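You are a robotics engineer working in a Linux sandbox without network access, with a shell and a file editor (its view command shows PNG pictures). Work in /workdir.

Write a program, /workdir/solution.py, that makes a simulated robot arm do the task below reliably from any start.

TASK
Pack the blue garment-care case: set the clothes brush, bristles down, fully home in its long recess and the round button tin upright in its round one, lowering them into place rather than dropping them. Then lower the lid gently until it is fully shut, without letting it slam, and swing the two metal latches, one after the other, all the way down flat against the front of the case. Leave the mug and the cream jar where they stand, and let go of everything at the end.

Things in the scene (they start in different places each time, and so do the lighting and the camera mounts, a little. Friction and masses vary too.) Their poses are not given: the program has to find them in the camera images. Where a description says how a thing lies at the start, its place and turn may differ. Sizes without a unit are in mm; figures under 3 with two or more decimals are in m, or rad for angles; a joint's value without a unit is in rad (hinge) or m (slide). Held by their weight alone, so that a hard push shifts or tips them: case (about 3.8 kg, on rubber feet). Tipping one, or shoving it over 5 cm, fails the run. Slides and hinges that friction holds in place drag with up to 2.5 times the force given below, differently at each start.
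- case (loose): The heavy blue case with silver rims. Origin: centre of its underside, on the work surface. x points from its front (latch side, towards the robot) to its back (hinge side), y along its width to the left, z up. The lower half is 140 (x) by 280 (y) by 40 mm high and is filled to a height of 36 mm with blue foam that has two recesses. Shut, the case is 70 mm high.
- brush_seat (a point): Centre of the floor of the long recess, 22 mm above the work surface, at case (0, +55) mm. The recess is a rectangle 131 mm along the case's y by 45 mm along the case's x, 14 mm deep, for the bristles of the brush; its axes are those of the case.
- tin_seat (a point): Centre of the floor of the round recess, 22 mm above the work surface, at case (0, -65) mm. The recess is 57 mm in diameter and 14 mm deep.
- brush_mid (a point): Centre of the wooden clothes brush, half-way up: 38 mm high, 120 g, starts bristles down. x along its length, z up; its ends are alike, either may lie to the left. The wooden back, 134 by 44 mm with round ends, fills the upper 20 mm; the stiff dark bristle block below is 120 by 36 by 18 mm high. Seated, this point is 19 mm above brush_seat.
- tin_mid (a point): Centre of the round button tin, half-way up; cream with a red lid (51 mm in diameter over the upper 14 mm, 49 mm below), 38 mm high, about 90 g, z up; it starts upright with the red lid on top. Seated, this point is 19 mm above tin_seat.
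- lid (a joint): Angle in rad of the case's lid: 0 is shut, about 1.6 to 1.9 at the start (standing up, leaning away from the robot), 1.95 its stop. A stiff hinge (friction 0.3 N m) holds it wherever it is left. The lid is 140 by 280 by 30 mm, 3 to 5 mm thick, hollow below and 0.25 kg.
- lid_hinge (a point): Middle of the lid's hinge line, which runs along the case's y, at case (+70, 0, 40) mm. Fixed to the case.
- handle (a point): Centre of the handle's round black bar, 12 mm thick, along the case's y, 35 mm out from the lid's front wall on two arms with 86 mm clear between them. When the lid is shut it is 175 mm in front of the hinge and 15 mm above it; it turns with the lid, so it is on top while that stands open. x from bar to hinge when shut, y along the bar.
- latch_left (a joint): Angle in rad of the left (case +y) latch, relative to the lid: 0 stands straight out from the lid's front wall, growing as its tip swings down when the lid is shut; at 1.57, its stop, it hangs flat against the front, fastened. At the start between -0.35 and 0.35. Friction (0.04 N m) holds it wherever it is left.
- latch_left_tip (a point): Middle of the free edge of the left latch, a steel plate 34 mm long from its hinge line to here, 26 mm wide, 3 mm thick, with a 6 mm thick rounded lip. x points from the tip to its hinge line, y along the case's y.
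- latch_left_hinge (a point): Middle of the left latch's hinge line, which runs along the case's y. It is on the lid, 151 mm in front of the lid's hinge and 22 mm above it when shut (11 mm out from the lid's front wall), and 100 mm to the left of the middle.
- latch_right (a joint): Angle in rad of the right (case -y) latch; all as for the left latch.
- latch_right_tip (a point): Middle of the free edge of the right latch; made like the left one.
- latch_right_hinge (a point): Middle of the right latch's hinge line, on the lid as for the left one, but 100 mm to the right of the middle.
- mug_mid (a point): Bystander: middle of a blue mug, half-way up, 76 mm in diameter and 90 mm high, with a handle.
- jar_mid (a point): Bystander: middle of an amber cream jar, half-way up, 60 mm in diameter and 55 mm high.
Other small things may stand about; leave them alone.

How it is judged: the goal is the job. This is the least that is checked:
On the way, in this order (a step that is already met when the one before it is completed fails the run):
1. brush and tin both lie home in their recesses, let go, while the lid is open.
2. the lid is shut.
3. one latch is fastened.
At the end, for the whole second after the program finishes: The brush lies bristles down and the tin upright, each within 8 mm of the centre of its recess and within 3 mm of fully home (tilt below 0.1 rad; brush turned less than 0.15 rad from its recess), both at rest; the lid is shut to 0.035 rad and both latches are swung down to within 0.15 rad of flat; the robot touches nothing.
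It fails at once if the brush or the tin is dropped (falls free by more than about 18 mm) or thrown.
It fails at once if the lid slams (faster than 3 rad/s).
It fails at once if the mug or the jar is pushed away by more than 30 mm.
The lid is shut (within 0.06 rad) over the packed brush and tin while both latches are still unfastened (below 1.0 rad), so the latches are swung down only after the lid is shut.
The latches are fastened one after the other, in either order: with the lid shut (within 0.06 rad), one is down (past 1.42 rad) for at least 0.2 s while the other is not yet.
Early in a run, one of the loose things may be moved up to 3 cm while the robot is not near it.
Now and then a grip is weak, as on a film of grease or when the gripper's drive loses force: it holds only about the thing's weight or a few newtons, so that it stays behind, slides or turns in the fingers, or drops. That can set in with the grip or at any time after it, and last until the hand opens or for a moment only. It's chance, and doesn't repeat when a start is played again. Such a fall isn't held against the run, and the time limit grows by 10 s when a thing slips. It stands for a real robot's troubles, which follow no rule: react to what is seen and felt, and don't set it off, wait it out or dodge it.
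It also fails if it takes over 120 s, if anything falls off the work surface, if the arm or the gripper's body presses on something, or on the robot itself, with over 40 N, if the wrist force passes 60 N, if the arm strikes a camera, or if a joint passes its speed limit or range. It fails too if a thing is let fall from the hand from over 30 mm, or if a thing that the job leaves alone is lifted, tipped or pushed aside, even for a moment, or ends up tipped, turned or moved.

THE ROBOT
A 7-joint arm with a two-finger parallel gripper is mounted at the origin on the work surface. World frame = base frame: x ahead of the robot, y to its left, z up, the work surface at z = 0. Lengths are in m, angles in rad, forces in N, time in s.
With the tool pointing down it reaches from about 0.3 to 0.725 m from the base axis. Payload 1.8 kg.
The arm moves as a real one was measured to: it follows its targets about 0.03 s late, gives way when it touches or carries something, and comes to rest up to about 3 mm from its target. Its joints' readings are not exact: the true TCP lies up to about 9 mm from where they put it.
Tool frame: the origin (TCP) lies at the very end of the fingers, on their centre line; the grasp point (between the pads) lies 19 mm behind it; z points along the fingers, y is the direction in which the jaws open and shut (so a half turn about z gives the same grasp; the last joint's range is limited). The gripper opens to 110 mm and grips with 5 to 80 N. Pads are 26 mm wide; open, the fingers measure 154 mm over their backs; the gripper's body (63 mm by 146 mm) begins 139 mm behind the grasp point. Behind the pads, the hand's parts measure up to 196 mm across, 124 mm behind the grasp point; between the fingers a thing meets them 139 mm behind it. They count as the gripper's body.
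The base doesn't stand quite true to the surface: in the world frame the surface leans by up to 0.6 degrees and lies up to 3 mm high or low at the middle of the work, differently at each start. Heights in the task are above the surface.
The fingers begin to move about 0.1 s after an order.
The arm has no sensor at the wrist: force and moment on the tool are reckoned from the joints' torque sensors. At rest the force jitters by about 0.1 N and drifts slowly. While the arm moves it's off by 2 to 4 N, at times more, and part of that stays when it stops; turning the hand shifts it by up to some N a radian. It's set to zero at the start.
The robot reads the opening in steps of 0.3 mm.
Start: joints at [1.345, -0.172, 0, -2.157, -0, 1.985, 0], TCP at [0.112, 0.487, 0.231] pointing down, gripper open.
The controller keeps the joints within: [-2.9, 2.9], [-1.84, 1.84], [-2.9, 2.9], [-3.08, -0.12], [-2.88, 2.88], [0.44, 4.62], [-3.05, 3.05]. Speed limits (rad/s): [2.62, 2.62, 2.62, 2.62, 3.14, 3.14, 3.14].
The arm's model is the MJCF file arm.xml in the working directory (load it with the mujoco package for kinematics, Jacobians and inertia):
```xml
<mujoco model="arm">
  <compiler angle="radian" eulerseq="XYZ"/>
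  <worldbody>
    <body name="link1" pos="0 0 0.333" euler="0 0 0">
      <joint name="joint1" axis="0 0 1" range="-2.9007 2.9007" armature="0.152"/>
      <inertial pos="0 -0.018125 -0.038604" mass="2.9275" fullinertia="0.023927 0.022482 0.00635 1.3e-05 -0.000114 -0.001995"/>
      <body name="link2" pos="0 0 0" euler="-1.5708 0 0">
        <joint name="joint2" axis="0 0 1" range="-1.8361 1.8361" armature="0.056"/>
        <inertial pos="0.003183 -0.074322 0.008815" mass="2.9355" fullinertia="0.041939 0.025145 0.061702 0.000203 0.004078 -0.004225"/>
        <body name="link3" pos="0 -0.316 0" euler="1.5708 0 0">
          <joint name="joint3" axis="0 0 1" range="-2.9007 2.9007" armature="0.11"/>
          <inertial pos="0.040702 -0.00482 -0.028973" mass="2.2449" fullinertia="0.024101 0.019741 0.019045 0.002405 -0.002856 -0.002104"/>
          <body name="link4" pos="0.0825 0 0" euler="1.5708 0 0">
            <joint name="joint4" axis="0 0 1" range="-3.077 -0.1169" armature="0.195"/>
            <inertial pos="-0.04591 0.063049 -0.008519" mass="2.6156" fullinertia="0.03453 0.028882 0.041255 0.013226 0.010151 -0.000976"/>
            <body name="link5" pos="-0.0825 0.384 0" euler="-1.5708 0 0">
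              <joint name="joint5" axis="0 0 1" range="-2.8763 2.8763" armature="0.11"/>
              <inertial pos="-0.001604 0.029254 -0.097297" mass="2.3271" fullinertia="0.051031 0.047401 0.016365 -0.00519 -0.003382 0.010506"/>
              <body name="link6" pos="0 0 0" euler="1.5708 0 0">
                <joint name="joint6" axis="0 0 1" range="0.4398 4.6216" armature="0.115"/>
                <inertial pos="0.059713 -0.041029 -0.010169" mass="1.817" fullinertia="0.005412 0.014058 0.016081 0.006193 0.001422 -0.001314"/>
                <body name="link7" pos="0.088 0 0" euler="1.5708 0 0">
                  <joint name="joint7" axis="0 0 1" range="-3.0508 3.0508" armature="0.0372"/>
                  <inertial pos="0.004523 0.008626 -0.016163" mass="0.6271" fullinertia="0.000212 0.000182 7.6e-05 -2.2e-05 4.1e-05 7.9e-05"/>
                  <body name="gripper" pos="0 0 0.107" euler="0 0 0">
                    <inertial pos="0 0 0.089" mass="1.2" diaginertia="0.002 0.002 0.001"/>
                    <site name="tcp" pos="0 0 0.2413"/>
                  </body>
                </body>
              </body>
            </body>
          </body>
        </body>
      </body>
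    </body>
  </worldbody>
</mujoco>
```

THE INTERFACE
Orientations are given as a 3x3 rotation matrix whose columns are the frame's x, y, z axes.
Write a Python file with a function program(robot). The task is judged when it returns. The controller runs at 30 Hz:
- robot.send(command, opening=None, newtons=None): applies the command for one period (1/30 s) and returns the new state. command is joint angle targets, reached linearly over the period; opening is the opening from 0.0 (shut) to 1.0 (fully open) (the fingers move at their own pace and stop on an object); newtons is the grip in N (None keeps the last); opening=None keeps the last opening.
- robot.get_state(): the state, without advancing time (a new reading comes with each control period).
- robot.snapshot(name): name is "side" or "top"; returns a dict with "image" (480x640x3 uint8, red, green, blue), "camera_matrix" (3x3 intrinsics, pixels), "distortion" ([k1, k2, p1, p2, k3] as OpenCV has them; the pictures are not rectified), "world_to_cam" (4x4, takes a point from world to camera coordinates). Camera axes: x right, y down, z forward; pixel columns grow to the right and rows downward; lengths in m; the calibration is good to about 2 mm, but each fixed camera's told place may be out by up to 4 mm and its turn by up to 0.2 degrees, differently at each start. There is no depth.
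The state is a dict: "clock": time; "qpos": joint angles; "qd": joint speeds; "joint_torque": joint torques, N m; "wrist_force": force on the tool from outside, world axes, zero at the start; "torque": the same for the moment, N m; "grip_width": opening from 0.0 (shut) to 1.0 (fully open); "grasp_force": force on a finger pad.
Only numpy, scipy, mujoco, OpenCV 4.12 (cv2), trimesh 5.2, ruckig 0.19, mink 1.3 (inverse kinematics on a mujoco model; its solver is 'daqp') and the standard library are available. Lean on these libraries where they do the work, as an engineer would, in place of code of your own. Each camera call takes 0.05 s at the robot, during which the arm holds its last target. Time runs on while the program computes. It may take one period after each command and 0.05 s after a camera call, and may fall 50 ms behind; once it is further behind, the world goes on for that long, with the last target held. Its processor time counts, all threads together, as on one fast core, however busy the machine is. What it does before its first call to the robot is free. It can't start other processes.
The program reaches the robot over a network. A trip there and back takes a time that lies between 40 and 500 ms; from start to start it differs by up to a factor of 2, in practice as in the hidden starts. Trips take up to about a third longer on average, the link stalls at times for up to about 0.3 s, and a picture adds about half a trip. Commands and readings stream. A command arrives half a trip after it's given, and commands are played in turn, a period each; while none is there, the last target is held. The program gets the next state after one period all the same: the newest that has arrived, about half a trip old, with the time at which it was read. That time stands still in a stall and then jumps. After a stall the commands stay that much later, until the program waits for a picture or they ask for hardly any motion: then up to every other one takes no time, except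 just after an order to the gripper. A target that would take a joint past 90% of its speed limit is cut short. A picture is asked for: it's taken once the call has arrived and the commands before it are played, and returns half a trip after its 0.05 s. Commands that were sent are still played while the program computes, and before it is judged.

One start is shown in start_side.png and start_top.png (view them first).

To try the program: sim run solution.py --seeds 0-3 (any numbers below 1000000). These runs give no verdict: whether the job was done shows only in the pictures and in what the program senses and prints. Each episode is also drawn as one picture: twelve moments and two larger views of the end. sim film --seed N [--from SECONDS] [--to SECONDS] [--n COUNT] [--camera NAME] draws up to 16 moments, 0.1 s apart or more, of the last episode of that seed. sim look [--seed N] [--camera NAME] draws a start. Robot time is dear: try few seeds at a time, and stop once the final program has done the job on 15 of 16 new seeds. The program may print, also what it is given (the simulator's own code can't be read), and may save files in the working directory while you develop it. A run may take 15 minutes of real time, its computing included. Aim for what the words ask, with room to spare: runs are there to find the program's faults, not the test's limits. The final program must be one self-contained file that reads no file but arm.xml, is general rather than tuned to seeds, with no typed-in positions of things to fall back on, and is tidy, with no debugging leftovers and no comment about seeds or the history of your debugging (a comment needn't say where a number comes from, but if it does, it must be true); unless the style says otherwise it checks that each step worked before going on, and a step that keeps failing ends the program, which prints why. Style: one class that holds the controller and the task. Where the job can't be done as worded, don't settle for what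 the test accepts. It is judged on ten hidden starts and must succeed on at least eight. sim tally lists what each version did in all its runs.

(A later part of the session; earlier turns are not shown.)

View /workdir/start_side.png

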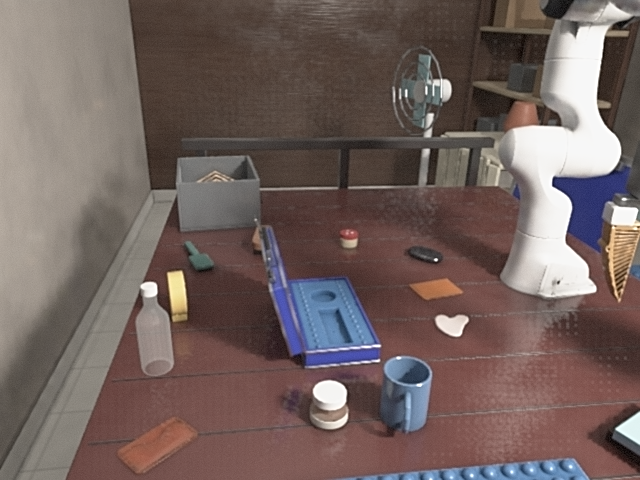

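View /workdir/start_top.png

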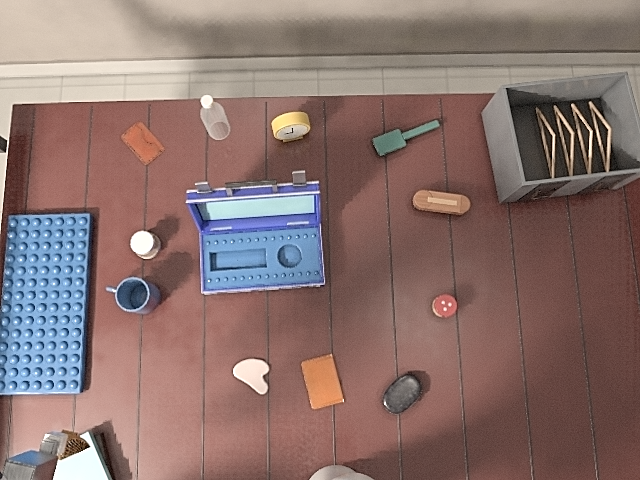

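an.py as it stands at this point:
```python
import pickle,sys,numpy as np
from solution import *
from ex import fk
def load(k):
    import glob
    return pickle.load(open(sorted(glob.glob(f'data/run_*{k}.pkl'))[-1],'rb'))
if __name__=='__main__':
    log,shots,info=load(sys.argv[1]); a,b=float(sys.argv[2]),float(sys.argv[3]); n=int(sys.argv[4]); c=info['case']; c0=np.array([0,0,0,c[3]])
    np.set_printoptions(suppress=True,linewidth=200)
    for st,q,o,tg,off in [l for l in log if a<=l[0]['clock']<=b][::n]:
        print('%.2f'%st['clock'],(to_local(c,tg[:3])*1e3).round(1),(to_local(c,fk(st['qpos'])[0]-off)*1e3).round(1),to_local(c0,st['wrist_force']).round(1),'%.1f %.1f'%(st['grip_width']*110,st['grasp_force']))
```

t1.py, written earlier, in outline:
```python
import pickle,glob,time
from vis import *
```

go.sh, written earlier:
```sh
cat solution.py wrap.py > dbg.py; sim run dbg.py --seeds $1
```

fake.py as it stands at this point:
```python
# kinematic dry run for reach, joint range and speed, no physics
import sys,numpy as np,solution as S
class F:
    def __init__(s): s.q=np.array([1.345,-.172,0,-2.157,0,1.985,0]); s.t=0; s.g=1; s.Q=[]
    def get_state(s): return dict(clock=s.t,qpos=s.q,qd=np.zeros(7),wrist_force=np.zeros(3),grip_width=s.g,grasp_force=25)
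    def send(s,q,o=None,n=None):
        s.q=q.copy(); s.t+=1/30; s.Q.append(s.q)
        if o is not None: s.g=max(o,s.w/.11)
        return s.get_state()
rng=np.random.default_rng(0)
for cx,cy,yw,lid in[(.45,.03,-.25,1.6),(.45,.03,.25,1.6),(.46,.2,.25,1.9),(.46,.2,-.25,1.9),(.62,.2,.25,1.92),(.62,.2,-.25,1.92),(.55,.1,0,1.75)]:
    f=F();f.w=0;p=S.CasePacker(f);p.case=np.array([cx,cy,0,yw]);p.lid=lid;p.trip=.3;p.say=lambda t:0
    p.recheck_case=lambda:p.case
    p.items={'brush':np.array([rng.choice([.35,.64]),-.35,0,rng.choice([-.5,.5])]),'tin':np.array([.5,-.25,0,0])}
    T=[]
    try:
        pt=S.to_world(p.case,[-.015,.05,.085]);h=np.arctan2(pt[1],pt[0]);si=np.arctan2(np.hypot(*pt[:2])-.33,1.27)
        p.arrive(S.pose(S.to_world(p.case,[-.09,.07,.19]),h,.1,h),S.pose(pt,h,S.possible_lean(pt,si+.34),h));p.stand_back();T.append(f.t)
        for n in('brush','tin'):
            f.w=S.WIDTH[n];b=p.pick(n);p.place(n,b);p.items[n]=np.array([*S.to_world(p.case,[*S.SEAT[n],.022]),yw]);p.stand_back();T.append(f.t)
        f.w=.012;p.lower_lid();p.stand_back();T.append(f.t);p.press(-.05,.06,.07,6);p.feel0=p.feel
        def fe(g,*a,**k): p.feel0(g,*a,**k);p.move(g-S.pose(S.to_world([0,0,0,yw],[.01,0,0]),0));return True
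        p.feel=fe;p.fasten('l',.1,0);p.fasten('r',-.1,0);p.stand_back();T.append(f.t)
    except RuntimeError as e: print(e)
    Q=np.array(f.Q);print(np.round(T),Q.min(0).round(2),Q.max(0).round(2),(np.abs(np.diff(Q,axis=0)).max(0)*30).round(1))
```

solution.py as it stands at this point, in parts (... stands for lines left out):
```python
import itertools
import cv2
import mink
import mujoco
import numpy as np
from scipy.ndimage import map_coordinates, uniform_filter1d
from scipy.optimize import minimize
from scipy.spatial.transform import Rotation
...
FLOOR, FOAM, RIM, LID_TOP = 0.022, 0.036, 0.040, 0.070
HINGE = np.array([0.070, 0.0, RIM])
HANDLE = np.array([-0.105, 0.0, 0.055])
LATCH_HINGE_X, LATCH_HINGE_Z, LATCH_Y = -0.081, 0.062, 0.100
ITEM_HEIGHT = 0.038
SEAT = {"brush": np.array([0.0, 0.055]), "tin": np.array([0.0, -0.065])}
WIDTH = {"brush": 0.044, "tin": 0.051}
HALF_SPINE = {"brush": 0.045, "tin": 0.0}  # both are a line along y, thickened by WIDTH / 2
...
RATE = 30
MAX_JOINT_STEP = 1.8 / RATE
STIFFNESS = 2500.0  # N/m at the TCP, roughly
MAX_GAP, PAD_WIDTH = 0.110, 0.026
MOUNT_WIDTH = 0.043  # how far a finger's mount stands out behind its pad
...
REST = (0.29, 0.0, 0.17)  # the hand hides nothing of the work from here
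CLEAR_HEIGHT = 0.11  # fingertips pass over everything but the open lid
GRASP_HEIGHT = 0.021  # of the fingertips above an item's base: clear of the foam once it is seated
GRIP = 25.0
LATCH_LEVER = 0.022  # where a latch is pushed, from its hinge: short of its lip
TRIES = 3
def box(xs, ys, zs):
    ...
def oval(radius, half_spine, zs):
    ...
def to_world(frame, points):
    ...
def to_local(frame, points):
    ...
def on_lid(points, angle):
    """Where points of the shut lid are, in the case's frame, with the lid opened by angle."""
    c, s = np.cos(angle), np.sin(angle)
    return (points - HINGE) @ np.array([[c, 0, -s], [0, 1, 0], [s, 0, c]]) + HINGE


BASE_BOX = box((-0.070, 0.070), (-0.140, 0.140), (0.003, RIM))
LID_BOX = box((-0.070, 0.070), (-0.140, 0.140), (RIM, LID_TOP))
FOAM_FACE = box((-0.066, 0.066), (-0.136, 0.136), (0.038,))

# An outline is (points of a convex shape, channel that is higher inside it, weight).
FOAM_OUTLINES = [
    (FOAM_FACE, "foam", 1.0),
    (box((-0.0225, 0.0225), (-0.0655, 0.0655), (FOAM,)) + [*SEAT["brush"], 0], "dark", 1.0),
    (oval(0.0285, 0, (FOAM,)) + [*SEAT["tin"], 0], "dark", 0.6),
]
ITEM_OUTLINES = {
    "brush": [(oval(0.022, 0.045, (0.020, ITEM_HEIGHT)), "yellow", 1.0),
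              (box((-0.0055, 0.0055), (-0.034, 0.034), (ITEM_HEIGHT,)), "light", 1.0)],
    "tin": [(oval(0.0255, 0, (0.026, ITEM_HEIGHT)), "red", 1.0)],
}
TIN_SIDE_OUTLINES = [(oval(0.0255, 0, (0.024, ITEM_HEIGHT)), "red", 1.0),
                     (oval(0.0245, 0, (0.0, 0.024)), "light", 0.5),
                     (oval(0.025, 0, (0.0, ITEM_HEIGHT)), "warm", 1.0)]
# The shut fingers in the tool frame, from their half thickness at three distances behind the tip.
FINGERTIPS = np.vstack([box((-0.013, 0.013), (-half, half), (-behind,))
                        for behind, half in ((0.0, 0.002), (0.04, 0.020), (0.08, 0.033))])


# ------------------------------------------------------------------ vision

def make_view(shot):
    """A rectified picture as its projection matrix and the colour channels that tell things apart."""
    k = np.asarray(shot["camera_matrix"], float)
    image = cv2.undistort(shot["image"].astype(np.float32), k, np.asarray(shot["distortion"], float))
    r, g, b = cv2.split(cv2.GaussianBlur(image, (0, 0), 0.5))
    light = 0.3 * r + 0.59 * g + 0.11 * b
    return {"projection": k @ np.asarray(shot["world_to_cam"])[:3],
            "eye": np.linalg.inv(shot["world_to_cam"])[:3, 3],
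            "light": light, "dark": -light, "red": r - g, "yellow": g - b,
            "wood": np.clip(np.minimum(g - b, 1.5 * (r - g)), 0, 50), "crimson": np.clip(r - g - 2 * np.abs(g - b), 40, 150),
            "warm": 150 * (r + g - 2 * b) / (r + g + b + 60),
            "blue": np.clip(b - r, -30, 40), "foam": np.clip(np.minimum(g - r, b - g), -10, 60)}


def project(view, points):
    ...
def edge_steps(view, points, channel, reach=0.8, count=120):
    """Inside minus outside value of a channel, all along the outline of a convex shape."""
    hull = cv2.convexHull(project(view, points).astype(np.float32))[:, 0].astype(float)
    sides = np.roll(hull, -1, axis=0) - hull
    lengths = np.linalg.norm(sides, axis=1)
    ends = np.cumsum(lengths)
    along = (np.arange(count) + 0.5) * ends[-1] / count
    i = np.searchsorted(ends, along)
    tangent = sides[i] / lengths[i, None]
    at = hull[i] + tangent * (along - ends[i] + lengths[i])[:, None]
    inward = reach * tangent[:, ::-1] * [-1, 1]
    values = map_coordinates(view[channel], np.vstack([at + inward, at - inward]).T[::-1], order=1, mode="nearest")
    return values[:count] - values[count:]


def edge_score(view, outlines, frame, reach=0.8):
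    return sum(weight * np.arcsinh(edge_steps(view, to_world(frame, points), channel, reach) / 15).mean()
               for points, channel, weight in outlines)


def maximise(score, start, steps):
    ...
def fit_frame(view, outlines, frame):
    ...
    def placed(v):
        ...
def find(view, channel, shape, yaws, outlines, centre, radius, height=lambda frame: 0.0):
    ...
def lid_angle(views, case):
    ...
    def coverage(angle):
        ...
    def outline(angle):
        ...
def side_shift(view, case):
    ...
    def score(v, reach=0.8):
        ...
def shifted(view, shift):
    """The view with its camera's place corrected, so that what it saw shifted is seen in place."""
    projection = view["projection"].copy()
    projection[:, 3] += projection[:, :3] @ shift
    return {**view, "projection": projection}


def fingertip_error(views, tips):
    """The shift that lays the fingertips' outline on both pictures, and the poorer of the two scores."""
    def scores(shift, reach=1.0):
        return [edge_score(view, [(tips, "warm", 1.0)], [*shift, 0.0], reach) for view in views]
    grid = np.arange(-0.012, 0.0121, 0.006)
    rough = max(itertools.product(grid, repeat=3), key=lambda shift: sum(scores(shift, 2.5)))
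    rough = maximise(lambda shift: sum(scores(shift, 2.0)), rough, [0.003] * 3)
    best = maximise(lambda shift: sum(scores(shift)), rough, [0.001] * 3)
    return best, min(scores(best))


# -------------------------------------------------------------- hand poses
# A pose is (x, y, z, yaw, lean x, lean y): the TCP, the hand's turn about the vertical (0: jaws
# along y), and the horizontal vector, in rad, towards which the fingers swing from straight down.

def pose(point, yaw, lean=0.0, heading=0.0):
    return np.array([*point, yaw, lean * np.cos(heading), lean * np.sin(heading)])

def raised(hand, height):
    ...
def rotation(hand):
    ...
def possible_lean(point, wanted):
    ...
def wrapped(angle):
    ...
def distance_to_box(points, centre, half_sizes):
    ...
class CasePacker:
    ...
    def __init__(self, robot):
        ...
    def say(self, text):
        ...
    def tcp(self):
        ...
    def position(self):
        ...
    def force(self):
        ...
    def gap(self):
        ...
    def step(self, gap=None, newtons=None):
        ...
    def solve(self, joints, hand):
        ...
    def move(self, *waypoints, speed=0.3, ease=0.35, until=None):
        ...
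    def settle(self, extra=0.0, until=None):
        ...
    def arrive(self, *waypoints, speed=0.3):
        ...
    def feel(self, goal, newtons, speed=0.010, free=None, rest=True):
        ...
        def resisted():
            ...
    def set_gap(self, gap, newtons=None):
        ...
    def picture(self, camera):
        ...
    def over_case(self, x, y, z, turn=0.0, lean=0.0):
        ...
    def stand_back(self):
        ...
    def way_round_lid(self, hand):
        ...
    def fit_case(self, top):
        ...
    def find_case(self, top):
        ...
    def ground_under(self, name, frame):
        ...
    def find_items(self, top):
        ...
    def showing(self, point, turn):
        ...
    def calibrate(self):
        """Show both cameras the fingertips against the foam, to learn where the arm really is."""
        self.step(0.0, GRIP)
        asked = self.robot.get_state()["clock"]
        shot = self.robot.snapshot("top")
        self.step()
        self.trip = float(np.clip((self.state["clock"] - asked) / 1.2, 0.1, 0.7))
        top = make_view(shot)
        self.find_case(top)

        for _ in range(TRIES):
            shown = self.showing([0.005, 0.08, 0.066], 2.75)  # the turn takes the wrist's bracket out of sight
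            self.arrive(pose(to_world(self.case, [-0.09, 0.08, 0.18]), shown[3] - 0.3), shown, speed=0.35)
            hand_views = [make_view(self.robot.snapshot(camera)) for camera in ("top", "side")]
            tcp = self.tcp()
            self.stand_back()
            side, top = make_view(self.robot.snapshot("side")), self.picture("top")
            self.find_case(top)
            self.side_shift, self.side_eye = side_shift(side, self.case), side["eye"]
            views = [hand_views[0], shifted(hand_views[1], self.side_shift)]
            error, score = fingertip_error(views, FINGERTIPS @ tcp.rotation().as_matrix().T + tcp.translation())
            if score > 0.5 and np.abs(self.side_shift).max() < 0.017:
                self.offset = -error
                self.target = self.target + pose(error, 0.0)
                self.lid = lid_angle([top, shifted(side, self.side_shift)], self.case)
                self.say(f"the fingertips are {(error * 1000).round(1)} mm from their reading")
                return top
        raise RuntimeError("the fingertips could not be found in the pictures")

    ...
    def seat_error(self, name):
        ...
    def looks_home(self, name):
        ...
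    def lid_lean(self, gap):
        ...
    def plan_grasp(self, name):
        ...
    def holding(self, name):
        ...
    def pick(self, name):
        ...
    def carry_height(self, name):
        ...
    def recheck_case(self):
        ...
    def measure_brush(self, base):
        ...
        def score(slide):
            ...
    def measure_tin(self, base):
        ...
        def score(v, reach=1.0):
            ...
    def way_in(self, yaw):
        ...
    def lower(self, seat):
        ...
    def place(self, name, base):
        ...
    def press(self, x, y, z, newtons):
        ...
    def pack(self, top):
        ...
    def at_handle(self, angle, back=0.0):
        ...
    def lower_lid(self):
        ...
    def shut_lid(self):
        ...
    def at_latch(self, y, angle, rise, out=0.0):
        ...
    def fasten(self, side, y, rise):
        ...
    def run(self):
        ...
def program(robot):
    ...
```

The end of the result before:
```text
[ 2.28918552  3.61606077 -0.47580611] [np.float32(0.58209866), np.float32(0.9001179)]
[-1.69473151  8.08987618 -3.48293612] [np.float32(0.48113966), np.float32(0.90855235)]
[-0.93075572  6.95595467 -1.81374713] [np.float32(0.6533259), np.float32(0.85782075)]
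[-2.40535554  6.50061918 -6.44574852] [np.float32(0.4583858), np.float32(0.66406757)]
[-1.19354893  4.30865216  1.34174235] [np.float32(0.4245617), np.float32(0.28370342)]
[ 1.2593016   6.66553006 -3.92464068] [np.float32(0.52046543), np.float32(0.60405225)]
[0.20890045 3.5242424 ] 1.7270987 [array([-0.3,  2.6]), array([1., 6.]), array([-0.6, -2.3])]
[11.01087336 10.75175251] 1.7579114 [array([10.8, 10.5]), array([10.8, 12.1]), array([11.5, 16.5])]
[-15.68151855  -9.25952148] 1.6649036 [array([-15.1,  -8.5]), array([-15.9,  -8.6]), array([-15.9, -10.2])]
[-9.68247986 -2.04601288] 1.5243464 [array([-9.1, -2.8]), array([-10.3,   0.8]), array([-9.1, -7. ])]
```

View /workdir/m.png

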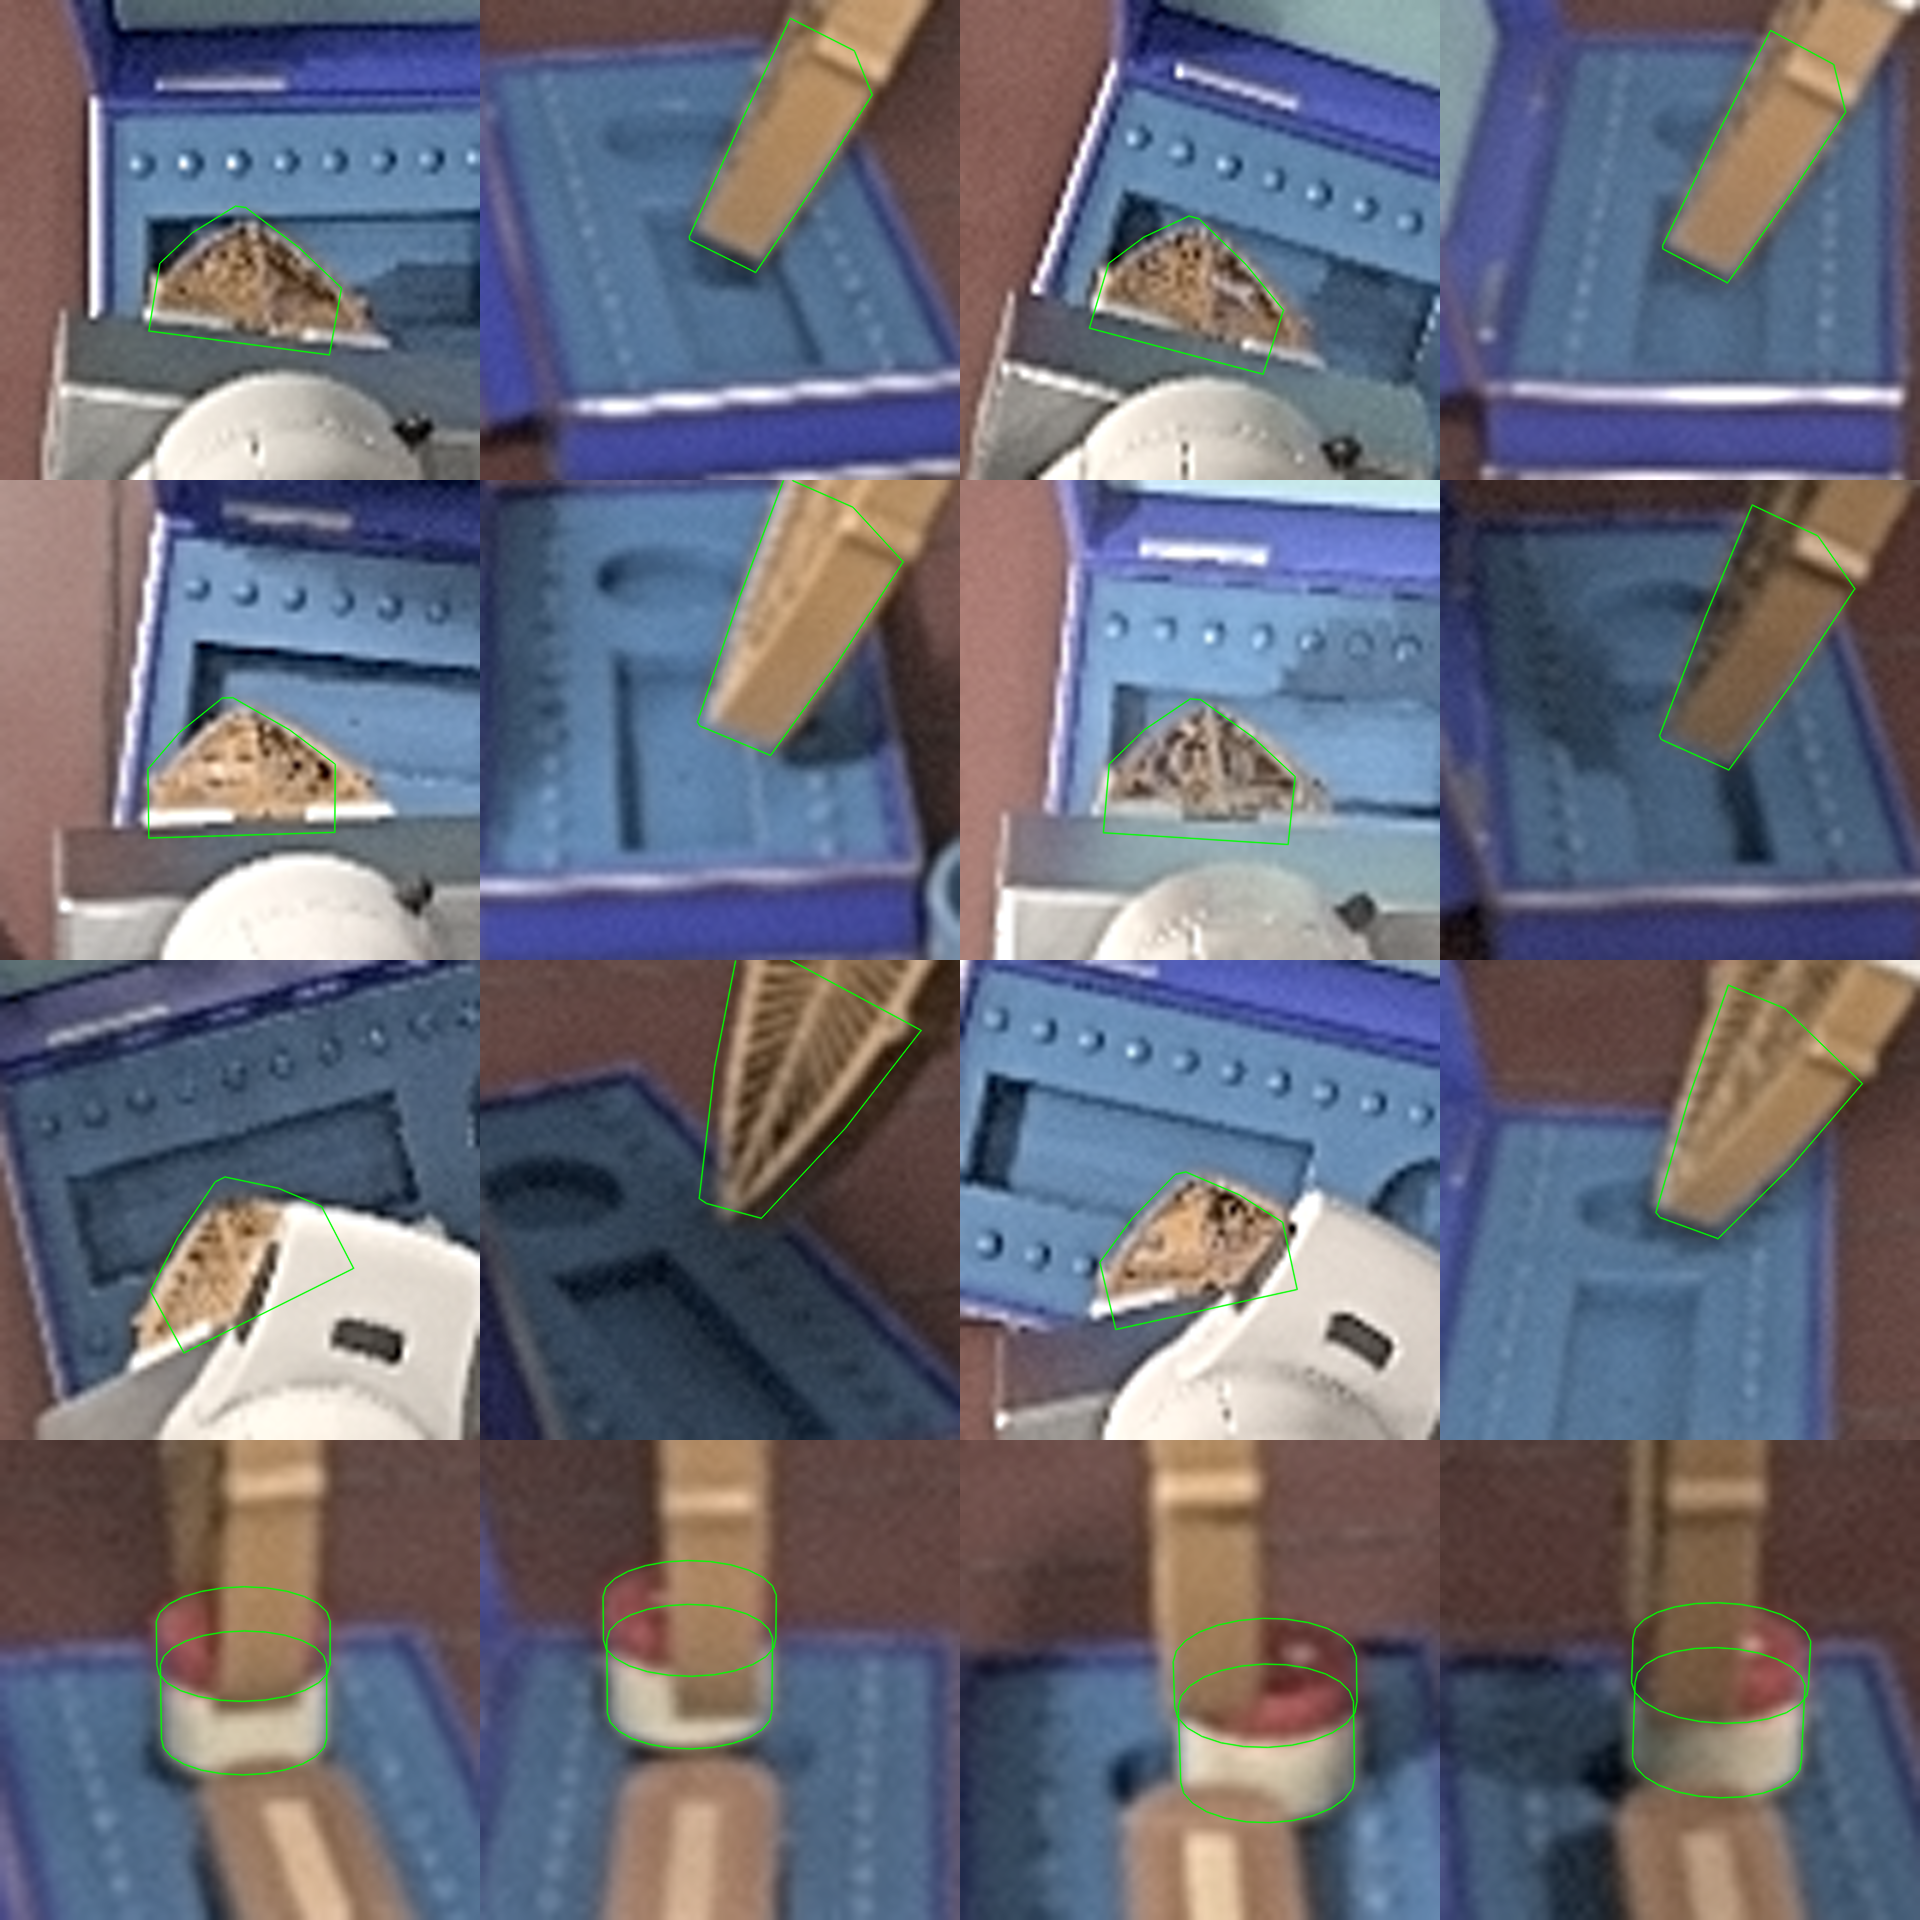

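```bash
cd /workdir; python - <<'E'
s=open('solution.py').read()
def rep(a,b):
    global s
    assert s.count(a)==1,a
    s=s.replace(a,b)
rep('''"""Inside minus outside value of a channel, all along the outline of a convex shape."""''','''"""Pixels along the outline of a convex shape, and a channel's value inside minus outside at each."""''')
rep('return values[:count] - values[count:]','return at, values[:count] - values[count:]')
rep('channel, reach) / 15)','channel, reach)[1] / 15)')
rep('150 * (r + g - 2 * b) / (r + g + b + 60)','(r + g) / 2 - b')
rep('(0.08, 0.033))','(0.08, 0.033), (0.115, 0.037))')
rep('at three distances','at some distances')
open('solution.py','w').write(s)
E
cat > t7.py <<'E'
from an import *
from t1 import draw
np.set_printoptions(suppress=True,linewidth=200)
rows=[]
for k in sys.argv[1:]:
    log,shots,info=load(k); st=shots[1][1]; p,R=fk(st['qpos']); tips=FINGERTIPS@R.T+p
    vs=[make_view(shots[1][2]),shifted(make_view(shots[2][2]),info['side'])]
    for v in vs: v['R']=v['light']+.5*v['warm']
    def sc(v,e,ch,reach,rad):
        at,d=edge_steps(v,tips+e,ch,reach,300); w=np.clip((rad-np.linalg.norm(at-project(v,(p+e)[None]),axis=1))/4,0,1)
        return (w*np.arcsinh(d/30)).sum()/w.sum()
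    print(k)
    for ch,reach,rad in(('warm',1,18),('warm',1.5,18),('warm',1.5,12),('R',1,18),('yellow',1.2,18)):
        g=np.arange(-.012,.0121,.004)
        e=max(itertools.product(g,repeat=3),key=lambda e:sum(sc(v,np.array(e),ch,2.5,rad) for v in vs))
        for i in range(2): e=maximise(lambda e:sum(sc(v,e,ch,reach,rad) for v in vs),e,[.002]*3)
        a=maximise(lambda u:sc(vs[0],e+[u[0],u[1],0],ch,reach,rad),[0,0],[.001]*2);b=maximise(lambda u:sc(vs[1],e+[u[0],0,u[1]],ch,reach,rad),[0,0],[.001]*2)
        print('  ',ch,reach,rad,(e*1e3).round(1),(a*1e3).round(1),(b*1e3).round(1),np.round([sc(v,e,ch,reach,rad) for v in vs],2))
        if (ch,reach,rad)==('warm',1.5,18): rows.append(np.hstack([draw(v,shots[i+1][2],[tips+e],p,24,10) for i,v in enumerate(vs)]))
cv2.imwrite('m.png',np.vstack([np.hstack(rows[i:i+2]) for i in range(0,len(rows),2)]))
E
python t7.py 2922 4054 0527 6390 0723 3826
```

View /workdir/m.png

```text
2922
   warm 1 18 [-1.4 -0.3  1.8] [-0.5  0.1] [ 0.4 -0.1] [0.8  0.93]
   warm 1.5 18 [-1.4  0.3  2.2] [-0.5  0. ] [ 0.4 -0.1] [1.06 1.22]
   warm 1.5 12 [-2.  -2.5  0.5] [-0.6  0.3] [0.6 0.1] [1.14 1.17]
   R 1 18 [-0.7  0.   1.6] [-0.2  0. ] [0.3 0. ] [0.84 1.32]
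   yellow 1.2 18 [-1.8 -1.1  1.6] [-0.7  0.1] [ 0.5 -0.1] [0.64 0.79]
4054
   warm 1 18 [-3.5  5.8 -2.3] [ 0.9 -0.1] [-0.8 -0.1] [0.77 0.86]
   warm 1.5 18 [-3.5  6.  -2.2] [ 0.8 -0.3] [-0.8 -0. ] [1.03 1.13]
   warm 1.5 12 [-4.3  3.  -3.6] [ 0.4 -0.3] [-0.6 -0.1] [1.12 1.09]
   R 1 18 [-2.1  5.1 -2.8] [0.8 0.1] [-1.4 -0.1] [0.94 1.2 ]
   yellow 1.2 18 [-3.8  5.1 -2.5] [ 0.8 -0.1] [-0.8  0. ] [0.61 0.72]
0527
   warm 1 18 [-3.5  1.9 -2.9] [ 0.9 -0.5] [-1.1 -0.1] [1.   0.93]
   warm 1.5 18 [-3.5  1.8 -2.9] [ 1.  -0.4] [-1.2 -0.1] [1.29 1.21]
   warm 1.5 12 [-4.   1.5 -3.1] [ 0.6 -0.5] [-0.6 -0.2] [1.29 1.21]
   R 1 18 [-2.   1.4 -4.2] [ 0.9 -0.2] [-2.4  0.8] [1.31 1.15]
   yellow 1.2 18 [-3.6  1.7 -2.9] [ 0.9 -0.4] [-1.  -0.1] [0.84 0.78]
6390
   warm 1 18 [-3.6  2.1 -5.8] [ 1.  -0.5] [-1.1 -0. ] [0.78 0.7 ]
   warm 1.5 18 [-3.6  2.3 -5.6] [ 0.9 -0.5] [-1.2 -0. ] [1.04 0.95]
   warm 1.5 12 [-4.   1.2 -6.1] [ 0.7 -0.5] [-1.1 -0.2] [1.09 0.93]
   R 1 18 [-8.6 10.2 -4. ] [ 0.2 -0. ] [-0.4 -0. ] [0.76 0.42]
   yellow 1.2 18 [-3.7  1.9 -5.7] [ 0.9 -0.3] [-1.2 -0. ] [0.63 0.58]
0723
   warm 1 18 [-6.3  6.  -2.4] [-0.9  0.7] [1.2 0.6] [0.76 0.39]
   warm 1.5 18 [-5.8  5.6 -2.3] [-1.3  1.1] [0.7 0.3] [1.   0.55]
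   warm 1.5 12 [-6.9  5.3 -2.4] [-0.8  1. ] [1.  0.2] [1.14 0.59]
   R 1 18 [-5.3  4.5  2. ] [ 0.3 -0.3] [-0.3 -0. ] [1.43 0.68]
   yellow 1.2 18 [-6.2  5.9 -2.1] [-1.   0.7] [0.6 0.3] [0.64 0.35]
3826
   warm 1 18 [ 1.8  1.3 -2.6] [ 0.2 -0.2] [-0.4  0. ] [1.   0.84]
   warm 1.5 18 [ 1.7  1.5 -2.4] [ 0.4 -0.2] [-0.4  0. ] [1.28 1.11]
   warm 1.5 12 [ 1.2  0.  -2.8] [ 0.2 -0.2] [-0.4 -0. ] [1.36 1.08]
   R 1 18 [ 1.4 -4.2 -5.8] [ 0.1 -0.3] [-0.3  0. ] [0.98 1.33]
   yellow 1.2 18 [ 1.5  1.2 -2.1] [ 0.3 -0.2] [-0.4  0.1] [0.82 0.71]
```

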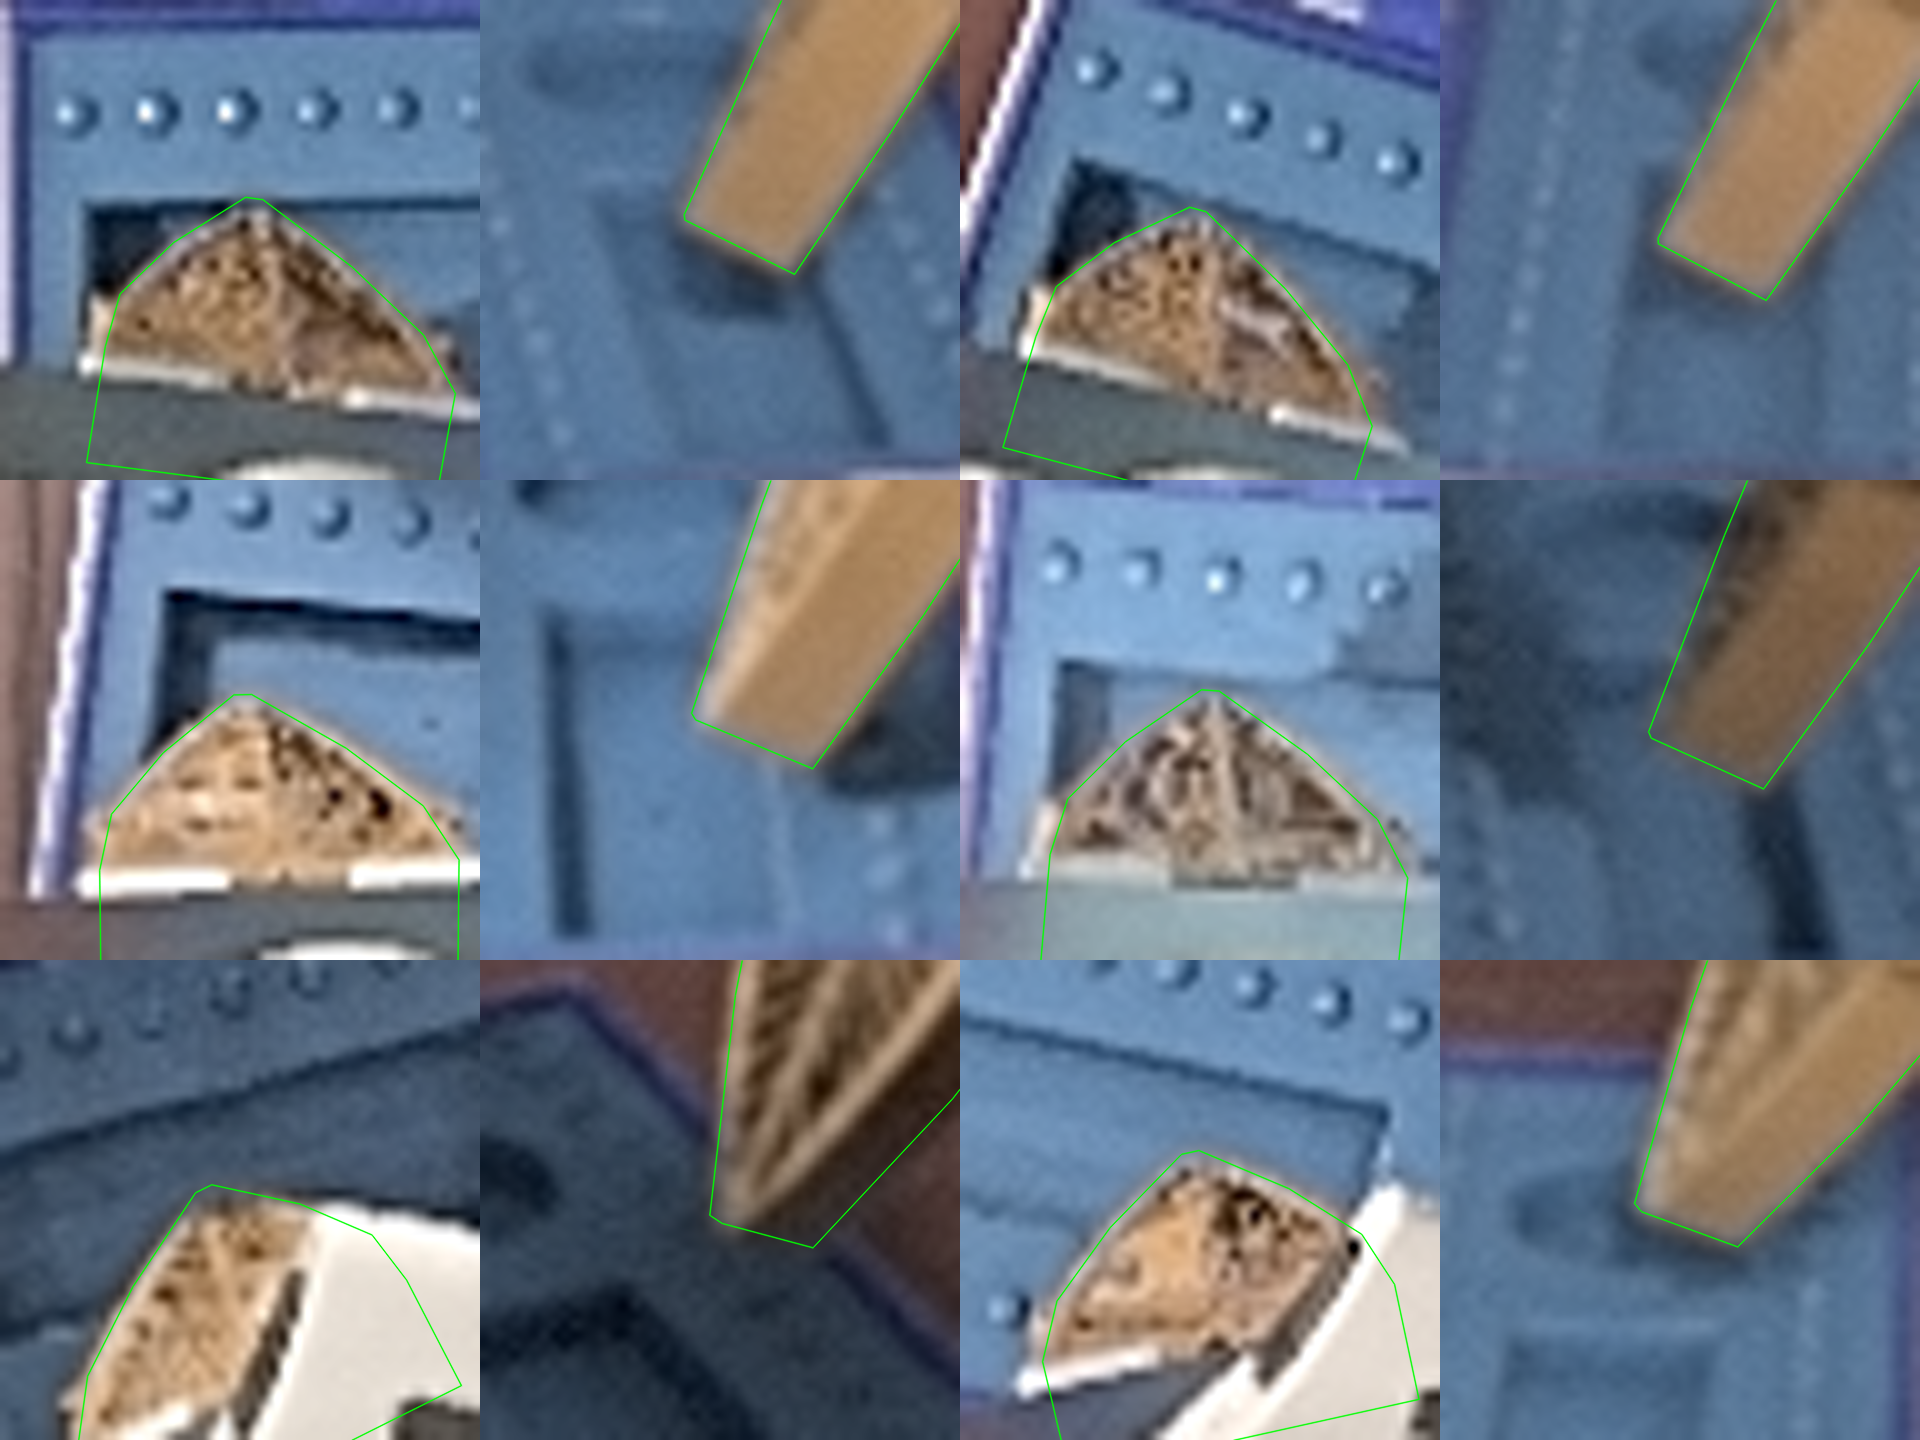

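```bash
cd /workdir; python - <<'E'
s=open('solution.py').read()
def rep(a,b):
    global s
    assert s.count(a)==1,a
    s=s.replace(a,b)
def between(a,b,new):
    global s
    i=s.index(a); j=s.index(b,i); s=s[:i]+new+s[j:]
between('def fingertip_error','# -------------------------------------------------------------- hand','''def fingertip_error(views, tcp):
    """The shift from the TCP's reading that lays the fingertips on both pictures, and the poorer of the two scores."""
    fingers = FINGERS @ tcp.rotation().as_matrix().T + tcp.translation()

    def score(view, shift, reach):
        at, steps = edge_steps(view, fingers + shift, "warm", reach, count=240)
        from_tip = np.linalg.norm(at - project(view, (tcp.translation() + shift)[None]), axis=1)
        return np.average(np.arcsinh(steps / 30), weights=np.clip((18 - from_tip) / 4, 0, 1))

    grid = np.array(list(itertools.product(np.arange(-0.015, 0.0151, 0.006), repeat=3)))
    best = max(grid, key=lambda shift: sum(score(view, shift, 3.0) for view in views))
    for reach in (2.0, 1.3):
        best = maximise(lambda shift: sum(score(view, shift, reach) for view in views), best, [0.002] * 3)
    return best, min(score(view, best, 1.3) for view in views)


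''')
rep('fingertip_error(views, FINGERTIPS @ tcp.rotation().as_matrix().T + tcp.translation())','fingertip_error(views, tcp)')
rep('FINGERTIPS = np.vstack([box((-0.013, 0.013), (-half, half), (-behind,))\n   ','FINGERS = np.vstack([box((-0.013, 0.013), (-half, half), (-behind,))\n')
rep('score > 0.5 and np','score > 0.35 and np')
open('solution.py','w').write(s)
E
sed -i 's/    p.recheck_case=/    p.eye=np.array([.33,.03,1.27]);p.side_eye=np.array([.71,1.1,.58]);p.picture=lambda n:V;p.recheck_case=/; s/^rng=/import pickle,glob;V=S.make_view(pickle.load(open(glob.glob("data\/cap*")[0],"rb"))["top"])\nrng=/; s/p.arrive(S.pose(S.to_world(p.case,\[-.09.*p.stand_back();T/sh=p.showing([.005,.08,.066],2.75);p.arrive(S.pose(S.to_world(p.case,[-.09,.08,.18]),sh[3]-.3),sh);p.stand_back();T/; s/\[.01,0,0\]),0))/[.024,0,0]),0))/' fake.py; python fake.py && time sh go.sh 3-6
```

```text
[ 6. 25. 43. 56. 82.] [-0.62 -0.86 -0.56 -3.05 -0.63  1.87 -2.73] [ 1.34  0.74  0.09 -1.37  0.21  3.2   0.97] [1.2 1.  1.8 1.3 1.8 1.1 1.6]
[ 6. 24. 42. 55. 80.] [-0.64 -0.86 -0.56 -3.05 -0.65  1.87 -2.74] [ 1.34  0.74  0.08 -1.37  0.25  3.1   0.49] [1.1 1.  1.7 1.  1.8 1.2 1.7]
[ 6. 25. 43. 57. 82.] [-0.79 -0.86 -0.1  -3.04 -0.24  1.9  -2.74] [ 1.34  0.27  0.12 -2.04  0.19  3.24  0.68] [0.7 0.9 0.3 0.8 0.3 1.1 1.6]
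[ 6. 26. 44. 58. 84.] [-0.83 -0.86 -0.13 -2.99 -0.49  1.9  -2.74] [ 1.34  0.27  0.11 -2.06  0.21  3.26  1.32] [0.9 0.9 0.3 0.9 0.6 1.1 1.6]
[ 6. 26. 44. 60. 84.] [-0.79 -0.85 -0.12 -2.95 -0.13  1.9  -2.86] [ 1.34  0.56  0.1  -1.34  0.41  3.3   0.38] [0.7 1.  0.3 1.  0.6 1.  1.6]
[ 6. 27. 45. 60. 86.] [-0.56 -0.85 -0.11 -2.85 -0.38  1.9  -2.72] [ 1.34  0.74  0.09 -1.37  0.22  3.3   1.04] [0.6 1.  0.2 1.3 0.5 1.  1.5]
[ 6. 26. 44. 58. 83.] [-0.59 -0.86 -0.11 -2.85 -0.24  1.88 -2.75] [ 1.34  0.74  0.08 -1.37  0.27  3.28  0.66] [0.7 1.  0.2 1.1 0.7 1.  1.6]
seed 3: ran (83.32 s, 0.7 s of it while the program computed)
  peaks (forces smoothed over 0.04 s; joint_speed as a share of its limit): {'wrist_N': 17.1, 'joint_speed': 0.56}
  printed:
       6.7 s  the fingertips are [-1.4  0.8  2.5] mm from their reading
      23.6 s  the brush, seen -4.0 mm along the pads, touched down -0.7 mm above its seat
      41.5 s  the tin, seen -1.0 mm along the pads, touched down 2.6 mm above its seat
      44.9 s  packed: brush [1.1 1.4] mm off, tin [ 2.2 -0.1] mm off
      59.2 s  the lid is seen at 0.09 rad
      65.4 s  the lid's top is felt 4.0 mm above its shut height
      71.8 s  the left latch stopped the fingers -6.5 mm short of flat
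      78.8 s  the right latch stopped the fingers -5.4 mm short of flat
      81.3 s  done
    data/run_1799219029205.pkl trip 0.25 case [0.551 0.068 0.    0.042] side [-0.0032254   0.         -0.00579888]
seed 4: ran (90.97 s, 0.78 s of it while the program computed)
  peaks (forces smoothed over 0.04 s; joint_speed as a share of its limit): {'wrist_N': 17.25, 'joint_speed': 0.57}
  printed:
       7.4 s  the fingertips are [-3.5  6.5 -2.2] mm from their reading
      26.0 s  the brush, seen -4.0 mm along the pads, touched down -1.5 mm above its seat
      45.5 s  the tin, seen -0.6 mm along the pads, touched down 1.2 mm above its seat
      49.3 s  packed: brush [1.9 2.6] mm off, tin [3.4 0.5] mm off
      64.5 s  the lid is seen at 0.10 rad
      71.7 s  the lid's top is felt 4.4 mm above its shut height
      78.3 s  the left latch stopped the fingers -5.6 mm short of flat
      85.6 s  the right latch stopped the fingers -6.1 mm short of flat
      88.5 s  done
    data/run_1799219039987.pkl trip 0.38 case [ 0.558  0.044  0.    -0.212] side [ 0.00053551  0.         -0.00052291]
seed 5: ran (87.77 s, 0.68 s of it while the program computed)
  peaks (forces smoothed over 0.04 s; joint_speed as a share of its limit): {'wrist_N': 15.54, 'joint_speed': 0.56}
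  printed:
       7.2 s  the fingertips are [-3.6  1.6 -2.9] mm from their reading
      24.3 s  the brush, seen -6.5 mm along the pads, touched down 5.8 mm above its seat
      43.1 s  the tin, seen -3.9 mm along the pads, touched down 5.2 mm above its seat
      46.8 s  packed: brush [2.3 2.6] mm off, tin [3. 1.] mm off
      62.2 s  the lid is seen at 0.06 rad
      69.2 s  the lid's top is felt 1.4 mm above its shut height
      75.8 s  the left latch stopped the fingers -7.0 mm short of flat
      82.8 s  the right latch stopped the fingers -5.8 mm short of flat
      85.6 s  done
    data/run_1799219032581.pkl trip 0.37 case [ 0.564  0.138  0.    -0.104] side [ 0.00091476  0.         -0.0026671 ]
seed 6: ran (83.2 s, 0.67 s of it while the program computed)
  peaks (forces smoothed over 0.04 s; joint_speed as a share of its limit): {'wrist_N': 15.05, 'joint_speed': 0.7}
  printed:
       7.2 s  the fingertips are [-3.6  2.1 -5.7] mm from their reading
      23.2 s  the brush, seen -2.0 mm along the pads, touched down 0.6 mm above its seat
      41.3 s  the tin, seen -3.0 mm along the pads, touched down -0.3 mm above its seat
      44.8 s  packed: brush [3.2 2.5] mm off, tin [3.3 1.6] mm off
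      59.1 s  the lid is seen at 0.05 rad
      65.7 s  the lid's top is felt 1.4 mm above its shut height
      72.0 s  the left latch stopped the fingers -8.1 mm short of flat
      78.6 s  the right latch stopped the fingers -3.8 mm short of flat
      81.2 s  done
    data/run_1799219034315.pkl trip 0.25 case [ 0.521  0.094  0.    -0.043] side [-0.0016808   0.          0.00064777]
seed 3 drawn, picture: /workdir/pics/film_23_3.png
seed 4 drawn, picture: /workdir/pics/film_23_4.png
seed 5 drawn, picture: /workdir/pics/film_23_5.png
seed 6 drawn, picture: /workdir/pics/film_23_6.png
4 run

real	3m0.688s
user	0m0.034s
sys	0m0.025s
```

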